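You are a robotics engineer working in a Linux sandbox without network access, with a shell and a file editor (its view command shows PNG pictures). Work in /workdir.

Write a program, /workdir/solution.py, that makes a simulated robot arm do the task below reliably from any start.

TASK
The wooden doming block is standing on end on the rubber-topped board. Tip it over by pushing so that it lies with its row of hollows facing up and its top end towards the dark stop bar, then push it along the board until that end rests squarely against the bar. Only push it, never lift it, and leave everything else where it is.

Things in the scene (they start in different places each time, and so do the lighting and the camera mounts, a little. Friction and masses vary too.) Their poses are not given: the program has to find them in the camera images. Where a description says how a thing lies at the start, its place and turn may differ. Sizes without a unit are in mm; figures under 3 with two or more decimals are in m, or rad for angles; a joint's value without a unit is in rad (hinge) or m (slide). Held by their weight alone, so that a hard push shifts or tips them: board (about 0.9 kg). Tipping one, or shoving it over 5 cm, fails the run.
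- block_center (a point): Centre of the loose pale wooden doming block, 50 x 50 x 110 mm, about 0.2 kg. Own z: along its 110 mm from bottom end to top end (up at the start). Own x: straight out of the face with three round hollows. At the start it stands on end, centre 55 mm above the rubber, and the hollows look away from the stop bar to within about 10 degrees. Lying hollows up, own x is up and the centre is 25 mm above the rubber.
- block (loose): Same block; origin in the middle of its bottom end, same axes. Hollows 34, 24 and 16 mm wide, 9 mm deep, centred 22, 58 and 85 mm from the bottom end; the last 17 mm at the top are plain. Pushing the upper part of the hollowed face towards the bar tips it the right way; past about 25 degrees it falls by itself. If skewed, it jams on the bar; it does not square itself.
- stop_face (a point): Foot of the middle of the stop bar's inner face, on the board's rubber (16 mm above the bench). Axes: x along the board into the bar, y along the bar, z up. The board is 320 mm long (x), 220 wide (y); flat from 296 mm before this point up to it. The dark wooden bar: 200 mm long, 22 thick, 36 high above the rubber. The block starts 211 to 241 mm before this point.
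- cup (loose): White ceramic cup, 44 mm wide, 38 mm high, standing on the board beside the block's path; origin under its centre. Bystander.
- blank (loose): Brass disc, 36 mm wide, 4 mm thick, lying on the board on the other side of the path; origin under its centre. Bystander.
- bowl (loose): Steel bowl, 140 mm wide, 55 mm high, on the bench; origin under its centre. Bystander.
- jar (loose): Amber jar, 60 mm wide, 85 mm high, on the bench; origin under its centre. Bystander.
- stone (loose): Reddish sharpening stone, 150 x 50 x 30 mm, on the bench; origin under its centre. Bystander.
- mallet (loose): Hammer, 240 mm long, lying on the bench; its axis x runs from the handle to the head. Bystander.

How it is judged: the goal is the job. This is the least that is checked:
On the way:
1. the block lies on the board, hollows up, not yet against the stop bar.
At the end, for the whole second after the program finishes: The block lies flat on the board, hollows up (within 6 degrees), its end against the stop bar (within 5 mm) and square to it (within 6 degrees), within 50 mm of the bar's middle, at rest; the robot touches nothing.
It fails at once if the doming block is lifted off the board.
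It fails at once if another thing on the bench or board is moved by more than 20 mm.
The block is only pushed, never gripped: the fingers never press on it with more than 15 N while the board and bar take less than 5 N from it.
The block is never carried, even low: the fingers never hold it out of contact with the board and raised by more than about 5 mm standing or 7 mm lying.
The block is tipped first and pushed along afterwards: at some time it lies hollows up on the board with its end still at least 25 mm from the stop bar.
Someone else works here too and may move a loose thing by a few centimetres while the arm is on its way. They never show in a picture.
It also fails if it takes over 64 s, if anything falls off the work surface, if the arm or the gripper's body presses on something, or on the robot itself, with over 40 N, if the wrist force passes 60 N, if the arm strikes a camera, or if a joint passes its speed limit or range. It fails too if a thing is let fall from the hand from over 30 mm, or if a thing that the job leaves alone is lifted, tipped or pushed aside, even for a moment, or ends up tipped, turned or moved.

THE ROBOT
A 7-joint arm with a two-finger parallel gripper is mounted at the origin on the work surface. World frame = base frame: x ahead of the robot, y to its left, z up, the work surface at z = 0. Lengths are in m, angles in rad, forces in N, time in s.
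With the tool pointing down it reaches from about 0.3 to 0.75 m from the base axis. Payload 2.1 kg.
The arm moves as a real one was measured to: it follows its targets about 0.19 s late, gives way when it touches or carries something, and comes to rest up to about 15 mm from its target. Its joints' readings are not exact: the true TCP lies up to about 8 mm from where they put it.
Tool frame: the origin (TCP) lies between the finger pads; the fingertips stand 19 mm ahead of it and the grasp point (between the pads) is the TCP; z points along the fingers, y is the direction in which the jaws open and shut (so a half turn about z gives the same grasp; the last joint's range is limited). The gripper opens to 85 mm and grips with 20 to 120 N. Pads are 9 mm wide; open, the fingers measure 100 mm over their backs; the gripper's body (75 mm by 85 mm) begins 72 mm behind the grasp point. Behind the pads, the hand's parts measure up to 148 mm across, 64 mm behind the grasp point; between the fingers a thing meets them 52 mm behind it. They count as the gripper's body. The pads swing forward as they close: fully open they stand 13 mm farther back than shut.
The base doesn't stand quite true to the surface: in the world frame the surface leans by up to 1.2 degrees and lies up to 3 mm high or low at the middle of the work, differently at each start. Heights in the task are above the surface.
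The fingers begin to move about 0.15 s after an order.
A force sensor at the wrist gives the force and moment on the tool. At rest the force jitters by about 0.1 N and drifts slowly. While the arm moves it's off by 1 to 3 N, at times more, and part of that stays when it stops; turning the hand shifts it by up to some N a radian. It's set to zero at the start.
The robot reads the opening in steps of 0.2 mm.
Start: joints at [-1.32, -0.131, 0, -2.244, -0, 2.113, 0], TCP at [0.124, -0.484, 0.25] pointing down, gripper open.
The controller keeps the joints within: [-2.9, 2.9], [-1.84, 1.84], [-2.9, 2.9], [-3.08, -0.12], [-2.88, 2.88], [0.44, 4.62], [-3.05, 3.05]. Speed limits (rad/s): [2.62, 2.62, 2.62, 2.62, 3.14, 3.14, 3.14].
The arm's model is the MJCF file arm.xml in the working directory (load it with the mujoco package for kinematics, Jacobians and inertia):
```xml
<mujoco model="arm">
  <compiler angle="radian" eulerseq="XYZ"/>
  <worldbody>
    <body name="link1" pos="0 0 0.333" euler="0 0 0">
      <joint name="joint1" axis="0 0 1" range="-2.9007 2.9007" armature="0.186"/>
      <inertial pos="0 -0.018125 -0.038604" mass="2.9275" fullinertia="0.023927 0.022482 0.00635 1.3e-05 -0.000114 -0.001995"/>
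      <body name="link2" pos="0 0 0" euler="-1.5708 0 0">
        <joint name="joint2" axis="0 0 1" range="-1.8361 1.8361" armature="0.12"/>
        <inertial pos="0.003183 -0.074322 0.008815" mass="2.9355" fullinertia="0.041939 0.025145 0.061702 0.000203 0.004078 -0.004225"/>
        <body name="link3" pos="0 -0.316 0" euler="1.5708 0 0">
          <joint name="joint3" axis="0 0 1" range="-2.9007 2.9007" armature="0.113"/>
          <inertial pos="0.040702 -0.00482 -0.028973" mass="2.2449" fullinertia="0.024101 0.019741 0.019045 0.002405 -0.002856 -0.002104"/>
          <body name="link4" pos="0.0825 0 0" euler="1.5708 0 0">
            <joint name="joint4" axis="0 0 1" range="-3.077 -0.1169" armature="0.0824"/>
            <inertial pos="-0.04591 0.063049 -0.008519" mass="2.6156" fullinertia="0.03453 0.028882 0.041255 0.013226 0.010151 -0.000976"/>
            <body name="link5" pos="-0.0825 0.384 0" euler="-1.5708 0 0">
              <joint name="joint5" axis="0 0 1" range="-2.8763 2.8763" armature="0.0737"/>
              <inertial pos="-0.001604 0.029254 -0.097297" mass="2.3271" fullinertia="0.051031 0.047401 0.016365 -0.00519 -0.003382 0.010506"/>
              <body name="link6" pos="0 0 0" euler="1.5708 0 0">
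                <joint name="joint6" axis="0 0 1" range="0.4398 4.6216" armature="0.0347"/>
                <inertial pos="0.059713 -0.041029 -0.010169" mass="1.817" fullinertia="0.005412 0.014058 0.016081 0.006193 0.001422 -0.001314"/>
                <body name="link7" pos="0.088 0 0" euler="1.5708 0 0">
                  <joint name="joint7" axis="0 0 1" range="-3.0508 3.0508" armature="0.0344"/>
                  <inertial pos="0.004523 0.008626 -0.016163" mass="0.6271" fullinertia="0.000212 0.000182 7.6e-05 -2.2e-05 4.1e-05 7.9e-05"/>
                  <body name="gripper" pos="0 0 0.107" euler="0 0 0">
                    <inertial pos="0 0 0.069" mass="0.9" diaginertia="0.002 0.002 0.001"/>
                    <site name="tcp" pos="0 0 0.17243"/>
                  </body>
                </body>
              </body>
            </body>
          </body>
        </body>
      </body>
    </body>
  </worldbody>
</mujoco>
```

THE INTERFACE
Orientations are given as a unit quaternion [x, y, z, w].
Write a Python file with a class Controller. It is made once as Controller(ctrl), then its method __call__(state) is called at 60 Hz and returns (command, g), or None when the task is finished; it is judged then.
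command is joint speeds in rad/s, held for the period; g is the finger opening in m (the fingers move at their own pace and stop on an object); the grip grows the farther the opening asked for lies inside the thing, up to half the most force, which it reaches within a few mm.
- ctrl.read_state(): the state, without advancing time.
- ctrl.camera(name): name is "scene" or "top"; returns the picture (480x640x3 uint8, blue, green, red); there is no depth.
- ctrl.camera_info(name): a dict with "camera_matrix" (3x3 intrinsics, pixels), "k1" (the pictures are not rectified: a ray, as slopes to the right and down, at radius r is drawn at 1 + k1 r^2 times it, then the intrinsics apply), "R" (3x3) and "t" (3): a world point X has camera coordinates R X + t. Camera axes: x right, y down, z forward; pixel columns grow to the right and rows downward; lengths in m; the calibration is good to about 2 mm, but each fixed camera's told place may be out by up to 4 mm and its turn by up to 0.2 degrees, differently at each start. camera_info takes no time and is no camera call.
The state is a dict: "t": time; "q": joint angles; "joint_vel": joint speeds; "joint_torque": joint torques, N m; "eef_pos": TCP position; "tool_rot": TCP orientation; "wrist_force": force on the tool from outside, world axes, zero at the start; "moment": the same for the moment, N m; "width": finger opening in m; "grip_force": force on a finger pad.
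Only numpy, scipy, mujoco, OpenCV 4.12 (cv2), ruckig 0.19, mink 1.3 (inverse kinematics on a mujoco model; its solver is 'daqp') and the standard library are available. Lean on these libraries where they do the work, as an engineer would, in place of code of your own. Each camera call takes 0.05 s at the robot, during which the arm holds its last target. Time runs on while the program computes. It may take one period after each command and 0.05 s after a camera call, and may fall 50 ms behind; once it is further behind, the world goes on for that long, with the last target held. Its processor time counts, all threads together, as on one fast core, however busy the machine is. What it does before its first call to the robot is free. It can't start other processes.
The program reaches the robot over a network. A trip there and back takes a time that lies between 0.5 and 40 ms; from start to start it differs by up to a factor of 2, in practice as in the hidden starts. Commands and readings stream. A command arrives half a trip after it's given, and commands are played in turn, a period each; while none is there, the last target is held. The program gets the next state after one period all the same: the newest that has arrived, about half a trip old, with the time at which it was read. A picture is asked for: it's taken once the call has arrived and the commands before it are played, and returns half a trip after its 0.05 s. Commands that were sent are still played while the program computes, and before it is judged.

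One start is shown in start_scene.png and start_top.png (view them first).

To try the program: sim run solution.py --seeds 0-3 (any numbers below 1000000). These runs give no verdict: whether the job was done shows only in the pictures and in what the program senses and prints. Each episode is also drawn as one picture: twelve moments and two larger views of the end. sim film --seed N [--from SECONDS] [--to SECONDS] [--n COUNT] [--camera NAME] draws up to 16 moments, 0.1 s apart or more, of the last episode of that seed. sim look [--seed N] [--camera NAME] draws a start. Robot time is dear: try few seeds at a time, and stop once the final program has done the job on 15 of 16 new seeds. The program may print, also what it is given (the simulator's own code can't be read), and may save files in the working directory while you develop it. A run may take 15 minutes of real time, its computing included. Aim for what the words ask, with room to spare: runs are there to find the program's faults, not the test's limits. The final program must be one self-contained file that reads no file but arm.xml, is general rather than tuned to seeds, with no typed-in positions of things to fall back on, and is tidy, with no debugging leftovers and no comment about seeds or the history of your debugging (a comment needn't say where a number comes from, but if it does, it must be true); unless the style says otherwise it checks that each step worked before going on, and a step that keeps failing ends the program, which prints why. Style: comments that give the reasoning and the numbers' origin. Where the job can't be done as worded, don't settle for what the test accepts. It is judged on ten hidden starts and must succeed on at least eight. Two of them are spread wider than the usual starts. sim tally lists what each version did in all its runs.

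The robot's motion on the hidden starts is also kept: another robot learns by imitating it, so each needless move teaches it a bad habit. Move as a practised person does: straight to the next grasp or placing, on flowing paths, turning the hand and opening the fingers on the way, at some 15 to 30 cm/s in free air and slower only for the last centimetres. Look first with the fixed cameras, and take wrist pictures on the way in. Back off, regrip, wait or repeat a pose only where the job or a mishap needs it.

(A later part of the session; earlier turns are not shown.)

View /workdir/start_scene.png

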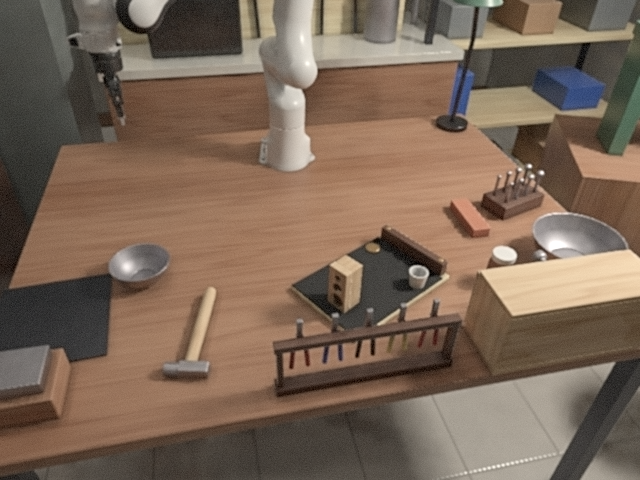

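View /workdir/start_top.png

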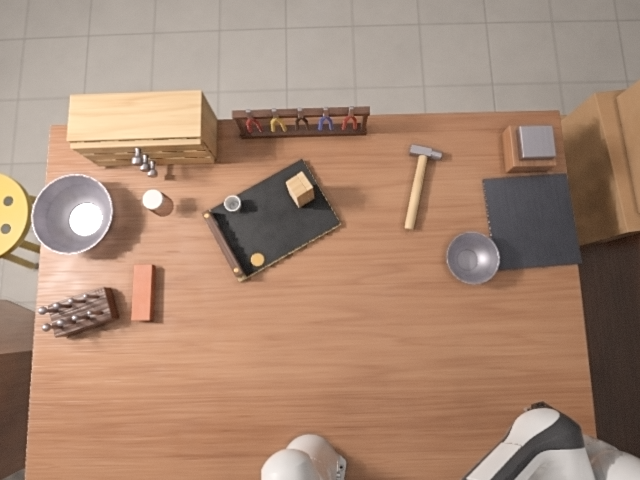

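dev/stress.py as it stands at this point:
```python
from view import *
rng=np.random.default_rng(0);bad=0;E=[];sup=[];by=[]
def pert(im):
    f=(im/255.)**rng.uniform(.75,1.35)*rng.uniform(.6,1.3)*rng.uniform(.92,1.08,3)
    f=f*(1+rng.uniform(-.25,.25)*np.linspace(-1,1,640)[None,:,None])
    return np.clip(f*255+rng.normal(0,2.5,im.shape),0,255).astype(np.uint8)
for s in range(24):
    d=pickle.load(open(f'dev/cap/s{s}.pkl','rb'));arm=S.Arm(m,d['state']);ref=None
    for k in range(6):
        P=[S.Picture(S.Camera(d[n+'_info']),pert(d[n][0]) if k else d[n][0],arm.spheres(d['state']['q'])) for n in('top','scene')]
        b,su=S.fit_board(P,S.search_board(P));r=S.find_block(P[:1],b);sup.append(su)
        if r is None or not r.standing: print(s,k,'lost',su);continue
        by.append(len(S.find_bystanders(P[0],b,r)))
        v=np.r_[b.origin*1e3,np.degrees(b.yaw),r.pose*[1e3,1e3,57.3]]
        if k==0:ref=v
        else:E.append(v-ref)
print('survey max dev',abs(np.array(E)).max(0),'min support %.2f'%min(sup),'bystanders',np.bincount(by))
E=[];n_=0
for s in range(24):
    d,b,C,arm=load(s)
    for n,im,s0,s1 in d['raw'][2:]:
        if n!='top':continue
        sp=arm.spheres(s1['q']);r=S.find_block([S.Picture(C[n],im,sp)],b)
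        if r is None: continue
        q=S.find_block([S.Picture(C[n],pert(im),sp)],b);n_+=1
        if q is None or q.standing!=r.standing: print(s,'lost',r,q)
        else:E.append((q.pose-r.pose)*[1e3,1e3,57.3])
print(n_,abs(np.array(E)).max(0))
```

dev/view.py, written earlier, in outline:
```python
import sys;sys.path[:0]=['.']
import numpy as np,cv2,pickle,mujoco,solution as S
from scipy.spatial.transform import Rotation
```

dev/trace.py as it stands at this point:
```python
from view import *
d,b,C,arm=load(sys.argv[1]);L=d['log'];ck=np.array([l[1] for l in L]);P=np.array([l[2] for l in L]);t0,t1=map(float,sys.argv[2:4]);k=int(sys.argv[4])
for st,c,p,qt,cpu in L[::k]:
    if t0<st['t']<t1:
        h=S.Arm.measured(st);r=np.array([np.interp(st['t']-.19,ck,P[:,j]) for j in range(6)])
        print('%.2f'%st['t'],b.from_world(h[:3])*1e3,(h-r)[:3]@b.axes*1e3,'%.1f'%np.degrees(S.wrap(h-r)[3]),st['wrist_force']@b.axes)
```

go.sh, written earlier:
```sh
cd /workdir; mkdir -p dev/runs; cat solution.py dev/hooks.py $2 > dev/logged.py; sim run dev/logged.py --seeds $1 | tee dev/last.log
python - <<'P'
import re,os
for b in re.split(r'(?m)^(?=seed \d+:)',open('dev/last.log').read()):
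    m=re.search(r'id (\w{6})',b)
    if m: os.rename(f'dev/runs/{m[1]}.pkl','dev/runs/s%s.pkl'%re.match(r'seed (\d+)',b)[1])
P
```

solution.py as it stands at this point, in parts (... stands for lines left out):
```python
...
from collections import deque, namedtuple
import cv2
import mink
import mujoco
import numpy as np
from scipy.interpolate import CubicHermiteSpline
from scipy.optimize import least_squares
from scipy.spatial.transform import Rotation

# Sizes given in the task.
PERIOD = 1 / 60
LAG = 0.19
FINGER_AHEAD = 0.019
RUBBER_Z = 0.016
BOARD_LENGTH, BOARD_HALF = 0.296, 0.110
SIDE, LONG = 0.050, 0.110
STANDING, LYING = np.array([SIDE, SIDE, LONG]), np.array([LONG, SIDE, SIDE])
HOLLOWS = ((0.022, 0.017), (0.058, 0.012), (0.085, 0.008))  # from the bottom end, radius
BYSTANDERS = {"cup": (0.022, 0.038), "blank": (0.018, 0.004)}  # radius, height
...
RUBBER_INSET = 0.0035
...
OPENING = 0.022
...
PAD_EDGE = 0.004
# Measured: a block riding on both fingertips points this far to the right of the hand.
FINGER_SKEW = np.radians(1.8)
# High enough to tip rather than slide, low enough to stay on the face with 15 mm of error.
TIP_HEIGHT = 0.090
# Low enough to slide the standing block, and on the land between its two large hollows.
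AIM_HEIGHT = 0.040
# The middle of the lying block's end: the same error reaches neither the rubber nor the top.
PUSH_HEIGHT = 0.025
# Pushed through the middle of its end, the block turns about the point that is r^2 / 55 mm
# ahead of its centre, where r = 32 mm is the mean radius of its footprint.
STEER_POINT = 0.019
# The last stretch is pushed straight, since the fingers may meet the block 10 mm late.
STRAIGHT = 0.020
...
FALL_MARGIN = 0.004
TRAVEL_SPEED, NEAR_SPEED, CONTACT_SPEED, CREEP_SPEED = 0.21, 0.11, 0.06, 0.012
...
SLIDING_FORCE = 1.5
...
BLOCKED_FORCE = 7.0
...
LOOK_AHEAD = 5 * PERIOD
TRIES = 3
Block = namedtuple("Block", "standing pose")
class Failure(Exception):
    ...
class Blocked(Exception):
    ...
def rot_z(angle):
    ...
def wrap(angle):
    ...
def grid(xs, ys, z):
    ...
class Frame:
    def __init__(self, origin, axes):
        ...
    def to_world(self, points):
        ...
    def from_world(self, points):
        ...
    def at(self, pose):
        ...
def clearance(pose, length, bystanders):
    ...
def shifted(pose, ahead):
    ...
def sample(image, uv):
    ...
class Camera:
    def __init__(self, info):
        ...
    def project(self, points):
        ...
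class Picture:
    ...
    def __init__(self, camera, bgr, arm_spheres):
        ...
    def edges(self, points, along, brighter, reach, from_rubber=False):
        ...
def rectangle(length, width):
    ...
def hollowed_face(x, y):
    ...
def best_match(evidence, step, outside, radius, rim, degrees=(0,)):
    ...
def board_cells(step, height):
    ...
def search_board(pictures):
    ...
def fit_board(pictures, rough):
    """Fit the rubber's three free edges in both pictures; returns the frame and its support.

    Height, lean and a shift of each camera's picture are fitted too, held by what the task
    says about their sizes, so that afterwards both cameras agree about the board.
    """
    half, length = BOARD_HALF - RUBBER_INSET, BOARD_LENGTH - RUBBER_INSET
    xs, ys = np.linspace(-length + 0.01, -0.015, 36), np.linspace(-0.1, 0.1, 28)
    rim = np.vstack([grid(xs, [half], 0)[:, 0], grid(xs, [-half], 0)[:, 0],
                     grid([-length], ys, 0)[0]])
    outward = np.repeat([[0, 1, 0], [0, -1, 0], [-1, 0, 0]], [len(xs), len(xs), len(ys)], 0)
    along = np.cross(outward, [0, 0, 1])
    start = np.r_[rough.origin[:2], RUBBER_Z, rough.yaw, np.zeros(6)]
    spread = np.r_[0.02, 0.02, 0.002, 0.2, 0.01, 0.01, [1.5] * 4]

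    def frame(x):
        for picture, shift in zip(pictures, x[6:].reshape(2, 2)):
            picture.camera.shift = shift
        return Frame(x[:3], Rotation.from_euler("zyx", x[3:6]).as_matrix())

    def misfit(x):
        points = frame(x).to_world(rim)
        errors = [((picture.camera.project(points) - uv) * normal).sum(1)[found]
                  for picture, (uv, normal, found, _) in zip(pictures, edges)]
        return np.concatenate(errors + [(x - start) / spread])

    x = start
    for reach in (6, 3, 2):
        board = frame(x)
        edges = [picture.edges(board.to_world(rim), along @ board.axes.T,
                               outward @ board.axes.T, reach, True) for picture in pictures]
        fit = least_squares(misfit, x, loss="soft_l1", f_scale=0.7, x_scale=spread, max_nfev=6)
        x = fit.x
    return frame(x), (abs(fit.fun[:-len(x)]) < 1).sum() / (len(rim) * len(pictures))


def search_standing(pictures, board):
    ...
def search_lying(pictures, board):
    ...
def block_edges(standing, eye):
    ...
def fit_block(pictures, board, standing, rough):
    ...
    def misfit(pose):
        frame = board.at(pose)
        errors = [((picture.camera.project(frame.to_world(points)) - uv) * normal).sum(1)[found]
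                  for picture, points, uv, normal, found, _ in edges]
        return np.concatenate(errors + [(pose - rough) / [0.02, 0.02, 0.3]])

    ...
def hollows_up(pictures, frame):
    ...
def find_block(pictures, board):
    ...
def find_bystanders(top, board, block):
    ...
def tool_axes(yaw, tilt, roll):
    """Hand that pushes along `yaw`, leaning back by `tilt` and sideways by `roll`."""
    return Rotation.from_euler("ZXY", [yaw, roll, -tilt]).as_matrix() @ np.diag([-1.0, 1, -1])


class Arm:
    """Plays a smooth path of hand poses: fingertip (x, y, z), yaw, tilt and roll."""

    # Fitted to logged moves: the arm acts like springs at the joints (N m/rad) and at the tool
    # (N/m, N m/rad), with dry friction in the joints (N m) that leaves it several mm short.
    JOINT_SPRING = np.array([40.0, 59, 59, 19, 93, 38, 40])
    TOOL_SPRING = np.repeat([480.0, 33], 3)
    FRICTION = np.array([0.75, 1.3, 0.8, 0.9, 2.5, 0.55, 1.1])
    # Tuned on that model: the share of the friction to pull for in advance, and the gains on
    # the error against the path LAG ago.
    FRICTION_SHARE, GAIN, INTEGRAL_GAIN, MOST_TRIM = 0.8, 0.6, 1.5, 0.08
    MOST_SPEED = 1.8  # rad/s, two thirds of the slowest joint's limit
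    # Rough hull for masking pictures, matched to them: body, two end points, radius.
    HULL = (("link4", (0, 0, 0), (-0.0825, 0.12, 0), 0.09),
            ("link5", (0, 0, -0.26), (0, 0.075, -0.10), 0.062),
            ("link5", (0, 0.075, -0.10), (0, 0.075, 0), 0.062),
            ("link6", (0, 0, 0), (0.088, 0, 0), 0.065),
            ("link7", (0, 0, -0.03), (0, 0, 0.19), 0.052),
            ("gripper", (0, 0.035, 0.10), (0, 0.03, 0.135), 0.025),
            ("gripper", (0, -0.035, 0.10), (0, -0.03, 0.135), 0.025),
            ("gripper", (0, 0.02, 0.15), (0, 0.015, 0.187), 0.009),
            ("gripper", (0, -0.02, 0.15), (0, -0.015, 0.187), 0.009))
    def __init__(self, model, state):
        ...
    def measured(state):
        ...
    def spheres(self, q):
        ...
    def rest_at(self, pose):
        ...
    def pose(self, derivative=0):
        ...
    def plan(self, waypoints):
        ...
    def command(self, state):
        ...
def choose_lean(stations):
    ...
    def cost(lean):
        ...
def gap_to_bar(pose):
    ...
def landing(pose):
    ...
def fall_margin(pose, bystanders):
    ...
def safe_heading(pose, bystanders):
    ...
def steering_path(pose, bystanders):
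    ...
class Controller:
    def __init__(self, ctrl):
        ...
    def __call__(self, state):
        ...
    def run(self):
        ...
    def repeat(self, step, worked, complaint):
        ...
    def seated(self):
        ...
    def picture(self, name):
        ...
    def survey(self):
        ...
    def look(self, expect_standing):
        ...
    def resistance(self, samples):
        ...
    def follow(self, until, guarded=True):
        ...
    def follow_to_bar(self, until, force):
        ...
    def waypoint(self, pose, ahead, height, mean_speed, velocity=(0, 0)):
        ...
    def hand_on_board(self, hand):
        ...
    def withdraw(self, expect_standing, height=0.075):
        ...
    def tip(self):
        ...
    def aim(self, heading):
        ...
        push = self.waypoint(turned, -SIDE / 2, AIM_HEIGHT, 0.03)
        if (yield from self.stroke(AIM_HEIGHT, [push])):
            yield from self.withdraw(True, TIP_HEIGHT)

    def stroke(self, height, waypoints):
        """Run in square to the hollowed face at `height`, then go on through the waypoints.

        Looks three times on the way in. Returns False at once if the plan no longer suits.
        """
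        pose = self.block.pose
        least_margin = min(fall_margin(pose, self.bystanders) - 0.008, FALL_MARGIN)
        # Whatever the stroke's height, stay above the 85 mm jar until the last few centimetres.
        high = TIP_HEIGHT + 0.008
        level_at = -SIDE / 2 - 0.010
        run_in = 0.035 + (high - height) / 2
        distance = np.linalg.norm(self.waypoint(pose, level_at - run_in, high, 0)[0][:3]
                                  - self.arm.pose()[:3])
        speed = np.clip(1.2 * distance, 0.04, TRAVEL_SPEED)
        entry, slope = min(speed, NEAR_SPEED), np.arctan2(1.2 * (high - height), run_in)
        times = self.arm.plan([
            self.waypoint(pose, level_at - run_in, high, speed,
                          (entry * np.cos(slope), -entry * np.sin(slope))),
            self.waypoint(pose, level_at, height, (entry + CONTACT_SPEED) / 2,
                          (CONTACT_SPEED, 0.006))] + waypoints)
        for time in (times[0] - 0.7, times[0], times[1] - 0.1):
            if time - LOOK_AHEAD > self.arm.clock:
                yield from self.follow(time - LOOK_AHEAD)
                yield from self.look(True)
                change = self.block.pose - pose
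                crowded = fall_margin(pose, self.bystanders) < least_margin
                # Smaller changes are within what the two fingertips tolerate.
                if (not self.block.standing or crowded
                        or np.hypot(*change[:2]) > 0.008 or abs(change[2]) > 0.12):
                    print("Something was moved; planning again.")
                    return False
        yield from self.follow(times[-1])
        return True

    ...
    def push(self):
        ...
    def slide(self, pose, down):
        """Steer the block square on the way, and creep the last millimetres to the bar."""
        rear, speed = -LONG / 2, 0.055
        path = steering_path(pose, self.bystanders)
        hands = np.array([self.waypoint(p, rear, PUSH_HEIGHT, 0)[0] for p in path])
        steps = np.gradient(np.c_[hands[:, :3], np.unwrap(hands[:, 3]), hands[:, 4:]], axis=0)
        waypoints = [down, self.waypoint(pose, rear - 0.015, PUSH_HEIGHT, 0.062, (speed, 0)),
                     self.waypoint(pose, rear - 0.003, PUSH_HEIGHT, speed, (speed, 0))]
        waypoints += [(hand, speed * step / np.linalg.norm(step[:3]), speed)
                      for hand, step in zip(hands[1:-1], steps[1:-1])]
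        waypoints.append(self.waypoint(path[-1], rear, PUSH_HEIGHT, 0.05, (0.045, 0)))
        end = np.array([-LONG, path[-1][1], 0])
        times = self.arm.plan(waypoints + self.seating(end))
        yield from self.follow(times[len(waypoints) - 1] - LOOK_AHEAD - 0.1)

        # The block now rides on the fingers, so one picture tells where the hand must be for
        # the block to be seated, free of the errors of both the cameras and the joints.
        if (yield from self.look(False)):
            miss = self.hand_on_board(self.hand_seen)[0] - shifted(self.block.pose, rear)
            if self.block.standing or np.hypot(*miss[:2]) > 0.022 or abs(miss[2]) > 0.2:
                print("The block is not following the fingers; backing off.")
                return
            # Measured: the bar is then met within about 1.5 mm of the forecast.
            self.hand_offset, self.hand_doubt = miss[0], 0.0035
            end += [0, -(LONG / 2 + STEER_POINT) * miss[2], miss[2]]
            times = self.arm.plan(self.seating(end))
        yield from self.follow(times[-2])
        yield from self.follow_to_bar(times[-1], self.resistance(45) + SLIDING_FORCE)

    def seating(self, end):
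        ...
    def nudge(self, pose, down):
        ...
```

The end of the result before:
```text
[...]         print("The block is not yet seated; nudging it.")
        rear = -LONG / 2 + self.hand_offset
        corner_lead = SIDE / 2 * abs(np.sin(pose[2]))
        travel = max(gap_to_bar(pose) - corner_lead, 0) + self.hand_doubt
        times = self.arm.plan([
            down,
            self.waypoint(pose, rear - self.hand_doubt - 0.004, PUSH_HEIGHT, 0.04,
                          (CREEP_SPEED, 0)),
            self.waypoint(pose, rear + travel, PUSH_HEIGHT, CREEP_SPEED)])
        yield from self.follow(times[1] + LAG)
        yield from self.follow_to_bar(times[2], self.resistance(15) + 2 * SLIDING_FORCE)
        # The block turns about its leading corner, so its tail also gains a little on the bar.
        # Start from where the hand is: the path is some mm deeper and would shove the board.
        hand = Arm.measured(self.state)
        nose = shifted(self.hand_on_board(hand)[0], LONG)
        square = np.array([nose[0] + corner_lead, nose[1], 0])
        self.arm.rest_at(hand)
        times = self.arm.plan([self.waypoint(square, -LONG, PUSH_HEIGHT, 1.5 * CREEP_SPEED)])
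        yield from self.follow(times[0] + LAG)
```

```bash
cd /workdir; python - <<'E'
s=open('solution.py').read()
s=s.replace('''    says about their sizes, so that afterwards both cameras agree about the board.
''','''    says about their sizes, so that afterwards both cameras agree about the board. So is a bias
    of each picture's edges, which would otherwise pass for a change of scale, hence of height.
''')
s=s.replace("rough.yaw, np.zeros(6)]","rough.yaw, np.zeros(8)]").replace("0.01, 0.01, [1.5] * 4]","0.01, 0.01, [1.5] * 4, 0.5, 0.5]").replace("x[6:].reshape(2, 2)","x[6:10].reshape(2, 2)")
s=s.replace('''* normal).sum(1)[found]
                  for picture, (uv, normal, found, _) in zip(pictures, edges)]''','''* normal).sum(1)[found] + bias
                  for picture, (uv, normal, found, _), bias in zip(pictures, edges, x[10:])]''')
s=s.replace('''            # Measured: the bar is then met within about 1.5 mm of the forecast.
            self.hand_offset, self.hand_doubt = miss[0], 0.0035
            end += [0, -(LONG / 2 + STEER_POINT) * miss[2], miss[2]]
            times = self.arm.plan(self.seating(end))
''','''            if self.block.pose[0] > pose[0] + 0.003:
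                # Measured: the bar is then met within about 1.5 mm of the forecast.
                self.hand_offset, self.hand_doubt = miss[0], 0.0035
                end += [0, -(LONG / 2 + STEER_POINT) * miss[2], miss[2]]
                times = self.arm.plan(self.seating(end))
''')
s=s.replace("# The block now rides on the fingers, so one picture tells","# Once the block rides on the fingers, one picture tells")
s=s.replace("# Sizes given in the task.","# Figures given in the task.").replace("matched to them","checked against them").replace("Looks three times on the way in. Returns False at once if the plan no longer suits.","Looks up to three times on the way; returns False at once if the plan no longer suits.")
s=s.replace("end: the same error reaches neither","end: 15 mm of error reaches neither")
open('solution.py','w').write(s)
E
python dev/stress.py; cat > dev/z.py <<'E'
from view import *
for s in list(range(21))+[23]:
    d,b0,C,arm=load(s)
    for c in C.values():c.shift=np.zeros(2)
    P=[S.Picture(C[n],im,arm.spheres(s1['q'])) for n,im,s0,s1 in d['raw'][:2]];b,su=S.fit_board(P,S.search_board(P))
    n,im,s0,s1=[r for r in d['raw'] if r[0]=='top'][-1];r=S.find_block([S.Picture(C[n],im,arm.spheres(s1['q']))],b)
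    mid=lambda f:f.to_world([-.2,0,0])[2]*1e3
    print(s,'z %.1f -> %.1f'%(mid(b0),mid(b)),'gap %.1f'%(S.gap_to_bar(r.pose)*1e3),end=' | ')
E
python dev/z.py
```

```text
survey max dev [0.5 1.4 0.2 0.1 0.3 0.5 0.8] min support 0.72 bystanders [  0   0 144]
164 [0.2 0.6 1. ]
0 z 26.0 -> 15.8 gap 0.9 | 1 z 15.0 -> 15.0 gap 1.5 | 2 z 16.1 -> 13.7 gap -0.1 | 3 z 19.3 -> 15.1 gap 0.1 | 4 z 23.9 -> 17.6 gap 1.0 | 5 z 14.7 -> 13.1 gap -0.9 | 6 z 17.1 -> 15.5 gap -0.0 | 7 z 13.5 -> 13.2 gap -0.1 | 8 z 16.7 -> 14.9 gap 0.3 | 9 z 14.6 -> 16.2 gap -1.5 | 10 z 14.7 -> 14.5 gap -0.2 | 11 z 17.9 -> 16.1 gap 1.0 | 12 z 16.5 -> 15.9 gap -0.1 | 13 z 15.8 -> 15.5 gap -0.9 | 14 z 17.0 -> 16.7 gap 0.4 | 15 z 13.8 -> 13.2 gap -0.0 | 16 z 15.7 -> 16.0 gap -0.4 | 17 z 13.9 -> 11.7 gap 0.3 | 18 z 13.7 -> 14.0 gap -0.4 | 19 z 17.8 -> 15.2 gap 0.1 | 20 z 19.2 -> 17.9 gap 0.5 | 23 z 17.2 -> 16.6 gap -0.2 |
```

```bash
cd /workdir; awk 'length>100' solution.py; sim run solution.py --seeds 1000-1007
```

```text
seed 1000: ran (10.76 s, 0.13 s of it while the program computed)
  peaks (forces smoothed over 0.04 s; joint_speed as a share of its limit): {'wrist_N': 3.69, 'joint_speed': 0.18}
  printed:
    Done: gap 0.7 mm, skew 0.1 degrees, 5 mm from the bar's middle.
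seed 1001: ran (11.0 s, 0.13 s of it while the program computed)
  peaks (forces smoothed over 0.04 s; joint_speed as a share of its limit): {'wrist_N': 4.45, 'joint_speed': 0.44}
  printed:
    Done: gap -2.0 mm, skew 0.7 degrees, -19 mm from the bar's middle.
seed 1002: ran (13.82 s, 0.13 s of it while the program computed)
  peaks (forces smoothed over 0.04 s; joint_speed as a share of its limit): {'wrist_N': 5.13, 'joint_speed': 0.2}
  printed:
    The block is not yet seated; nudging it.
    Done: gap 0.1 mm, skew 0.8 degrees, -11 mm from the bar's middle.
seed 1003: ran (10.78 s, 0.13 s of it while the program computed)
  peaks (forces smoothed over 0.04 s; joint_speed as a share of its limit): {'wrist_N': 2.63, 'joint_speed': 0.19}
  printed:
    Done: gap 0.1 mm, skew 0.2 degrees, 16 mm from the bar's middle.
seed 1004: ran (10.4 s, 0.12 s of it while the program computed)
  peaks (forces smoothed over 0.04 s; joint_speed as a share of its limit): {'wrist_N': 2.37, 'joint_speed': 0.17}
  printed:
    Done: gap 0.9 mm, skew 0.0 degrees, 18 mm from the bar's middle.
seed 1005: ran (10.93 s, 0.13 s of it while the program computed)
  peaks (forces smoothed over 0.04 s; joint_speed as a share of its limit): {'wrist_N': 2.68, 'joint_speed': 0.29}
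  printed:
    Done: gap 0.6 mm, skew 0.1 degrees, 20 mm from the bar's middle.
seed 1006: ran (10.53 s, 0.13 s of it while the program computed)
  peaks (forces smoothed over 0.04 s; joint_speed as a share of its limit): {'wrist_N': 3.91, 'joint_speed': 0.19}
  printed:
    Done: gap -0.5 mm, skew -0.4 degrees, -12 mm from the bar's middle.
seed 1007: ran (10.52 s, 0.13 s of it while the program computed)
  peaks (forces smoothed over 0.04 s; joint_speed as a share of its limit): {'wrist_N': 5.09, 'joint_speed': 0.21}
  printed:
    Done: gap -0.1 mm, skew -0.7 degrees, -1 mm from the bar's middle.
seed 1000 drawn, picture: /workdir/pics/film_64_1000.png
seed 1001 drawn, picture: /workdir/pics/film_64_1001.png
seed 1002 drawn, picture: /workdir/pics/film_64_1002.png
seed 1003 drawn, picture: /workdir/pics/film_64_1003.png
seed 1004 drawn, picture: /workdir/pics/film_64_1004.png
seed 1005 drawn, picture: /workdir/pics/film_64_1005.png
seed 1006 drawn, picture: /workdir/pics/film_64_1006.png
seed 1007 drawn, picture: /workdir/pics/film_64_1007.png
8 run
```

```bash
cd /workdir; bash dev/go.sh 1002 | grep -v drawn; python dev/trace.py 1002 6.3 9 3
```

View /workdir/pics/film_64_1002.png

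```text
seed 1002: ran (14.17 s, 0.18 s of it while the program computed)
  peaks (forces smoothed over 0.04 s; joint_speed as a share of its limit): {'wrist_N': 4.99, 'joint_speed': 0.2}
  printed:
    0.12 S  [-231.3    1.2   -5.8] hand [-576.6  410.7   20.1] 208 clr 33 2
    1.98 S  [-231.4    1.2   -6.1] hand [-423.5  137.     2.8] 141 clr 32 2
    2.68 S  [-231.3    1.2   -6.2] hand [-323.2   17.2   -5. ] 101 clr 32 2
    3.07 S  [-231.3    1.2   -6.3] hand [-287.1    1.4   -5.8] 90 clr 31 2
    4.97 L  [-154.    -7.    -6.4] hand [-215.7    0.5   -6.2] 96 clr 37 2
    7.34 L  [-84.1 -10.7  -0.5] hand [-143.3  -12.9   -1.2] 25 clr 22 2
    7.81 bar felt hand-end -12.1 force 3.3 lean [35.  0.]
    8.84 L  [-61.5 -10.7   0.1] hand [-176.   -14.4   -1.2] 74 clr 22 2
    The block is not yet seated; nudging it.
    11.49 NOT FELT hand-end -0.6 force 3.2 lean [35.  0.]
    12.81 L  [-55.2  -9.8   0.9] hand [-171.8  -12.6   -0.5] 75 clr 23 2
    Done: gap 0.2 mm, skew 0.9 degrees, -10 mm from the bar's middle.
    id 63cd5a
1 run
6.32 [-206.4   -4.9   25.4] [-4.8 -2.1  0.4] 0.2 [-2.4 -0.  -0.2]
6.37 [-202.5   -5.5   25.4] [-3.6 -2.1  0.4] 0.2 [-1.7 -0.1 -1. ]
6.42 [-198.5   -6.2   25.4] [-2.3 -2.3  0.4] 0.2 [-2.   0.3 -0.3]
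6.47 [-194.5   -6.9   25.4] [-1.  -2.4  0.4] 0.2 [-1.8  0.4 -0.2]
6.52 [-190.8   -7.5   25.4] [-0.  -2.5  0.4] 0.3 [-1.3  0.3 -0.3]
6.57 [-187.6   -8.1   25.4] [ 0.5 -2.5  0.4] 0.3 [-1.4 -0.2 -0.4]
6.62 [-184.8   -8.5   25.4] [ 0.6 -2.5  0.4] 0.2 [-1.4  0.3 -0.7]
6.67 [-182.3   -8.8   25.5] [ 0.4 -2.3  0.5] 0.2 [-1.3  0.5 -0.2]
6.72 [-180.1   -9.    25.5] [-0.1 -2.   0.5] 0.2 [-1.5  0.6 -1. ]
6.77 [-177.9   -9.2   25.5] [-0.6 -1.7  0.5] 0.1 [-1.2 -0.3 -1.2]
6.82 [-175.6   -9.4   25.6] [-1.1 -1.5  0.6] 0.1 [-1.6  0.3 -0.9]
6.87 [-173.2   -9.7   25.6] [-1.3 -1.3  0.6] 0.0 [-1.7  0.7 -0. ]
6.92 [-170.5  -10.    25.6] [-1.4 -1.2  0.6] 0.0 [-1.2  0.3 -0.6]
6.97 [-167.5  -10.5   25.5] [-1.1 -1.2  0.5] -0.0 [-1.3 -0.2 -0.9]
7.02 [-164.5  -10.9   25.5] [-0.8 -1.2  0.5] 0.0 [-1.8  0.9 -0.7]
7.07 [-161.5  -11.3   25.5] [-0.5 -1.2  0.5] 0.0 [-1.7 -0.1 -0.6]
7.12 [-158.5  -11.7   25.5] [-0.2 -1.2  0.5] 0.0 [-2.  -0.1 -0.7]
7.17 [-155.5  -12.1   25.5] [ 0.  -1.2  0.5] 0.0 [-1.   0.5 -1.2]
7.22 [-152.5  -12.4   25.5] [ 0.3 -1.1  0.5] 0.1 [-1.4  0.4 -0.1]
7.27 [-149.7  -12.7   25.5] [ 0.4 -1.1  0.5] 0.1 [-1.2  0.3 -0.4]
7.38 [-144.1  -12.9   25.5] [ 0.  -0.5  0.5] 0.1 [-1.5  0.3 -0.8]
7.42 [-141.8  -13.    25.5] [-0.3 -0.2  0.5] 0.1 [-1.2 -0.1 -1.2]
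7.47 [-139.6  -13.1   25.4] [-0.7 -0.   0.4] -0.0 [-1.4  0.7 -0.8]
7.53 [-138.1  -13.6   25.1] [-1.6 -0.2  0.1] -0.2 [-4.4  1.1  3.7]
7.58 [-137.4  -14.    25.3] [-3.2 -0.4  0.3] -0.3 [-2.9  0.7  1.3]
7.62 [-136.4  -14.    25.2] [-4.4 -0.4  0.2] -0.4 [-3.6  0.7  2.1]
7.67 [-135.2  -14.    25.2] [-5.3 -0.5  0.2] -0.3 [-3.5  0.9  1.9]
7.72 [-133.7  -14.    25.3] [-5.6 -0.6  0.3] -0.2 [-3.2  0.1  1.9]
7.78 [-131.7  -13.9   25.2] [-5.3 -0.7  0.2] -0.1 [-3.6  0.2  2.6]
7.83 [-129.6  -13.9   25.2] [-4.7 -0.9  0.2] -0.1 [-2.8  0.5  2.6]
7.88 [-127.5  -13.8   25.2] [-3.8 -1.   0.2] -0.0 [-3.1  0.6  3. ]
7.92 [-126.   -13.7   25.2] [-3.4 -1.1  0.2] 0.1 [-4.4  0.8  3.8]
7.97 [-125.2  -13.8   25.2] [-3.4 -1.2  0.2] 0.2 [-2.9  0.2  2.2]
8.03 [-125.2  -13.8   25.2] [-3.8 -1.2  0.3] 0.2 [-2.4 -0.1  1.5]
8.07 [-125.4  -13.7   25.2] [-3.2 -1.2  0.5] 0.2 [-1.6 -0.2  1.4]
8.12 [-125.5  -13.7   25.2] [-1.5 -1.2  0.7] 0.2 [-0.6 -0.1  0.1]
8.18 [-125.9  -13.6   25. ] [ 1.  -1.1  0.6] 0.1 [ 0.3  0.2 -0.8]
8.22 [-127.   -13.5   24.9] [ 3.7 -1.   0.1] 0.1 [ 0.2 -0.1 -0.4]
8.28 [-129.1  -13.1   24.9] [ 6.2 -0.7 -0.9] -0.1 [ 0.4  0.1 -0.9]
8.32 [-132.4  -12.6   25.3] [ 8.  -0.2 -2.2] -0.2 [ 1.1  0.9 -0.6]
8.38 [-137.1  -12.1   26.7] [ 8.7  0.2 -3.7] -0.4 [ 1.7  2.  -1.7]
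8.43 [-143.1  -12.    29.3] [ 8.1  0.3 -5.1] -0.5 [ 0.4  1.  -2.1]
8.47 [-150.   -12.1   33.3] [ 6.4  0.1 -5.9] -0.6 [ 1.   1.9 -2.1]
8.53 [-157.   -12.5   38.7] [ 4.2 -0.4 -6. ] -0.7 [ 0.2  0.5 -0.8]
8.57 [-163.8  -13.1   45.1] [ 2.1 -1.  -5.2] -0.7 [ 0.1 -1.8 -1.1]
8.62 [-169.6  -13.6   52.1] [ 0.3 -1.6 -3.9] -0.8 [-1.  -0.8 -0.4]
8.68 [-174.3  -14.    59.3] [-0.7 -2.  -2.1] -0.7 [-1.2 -1.  -0.1]
8.72 [-177.6  -14.2   66. ] [-1.  -2.3 -0.3] -0.6 [-0.6 -0.2 -0.1]
8.78 [-179.5  -14.3   71.7] [-0.6 -2.4  1.3] -0.5 [-0.2 -0.3  1.3]
8.89 [-180.5  -14.5   78.1] [ 1.  -2.6  3.1] -0.4 [0.1 0.2 0.9]
8.94 [-180.2  -14.4   78.2] [ 1.3 -2.5  3.2] -0.3 [-0.  -0.   0.1]
8.99 [-179.5  -13.5   77.3] [ 2.  -1.6  2.3] -0.3 [-0.7 -0.2 -0. ]
```

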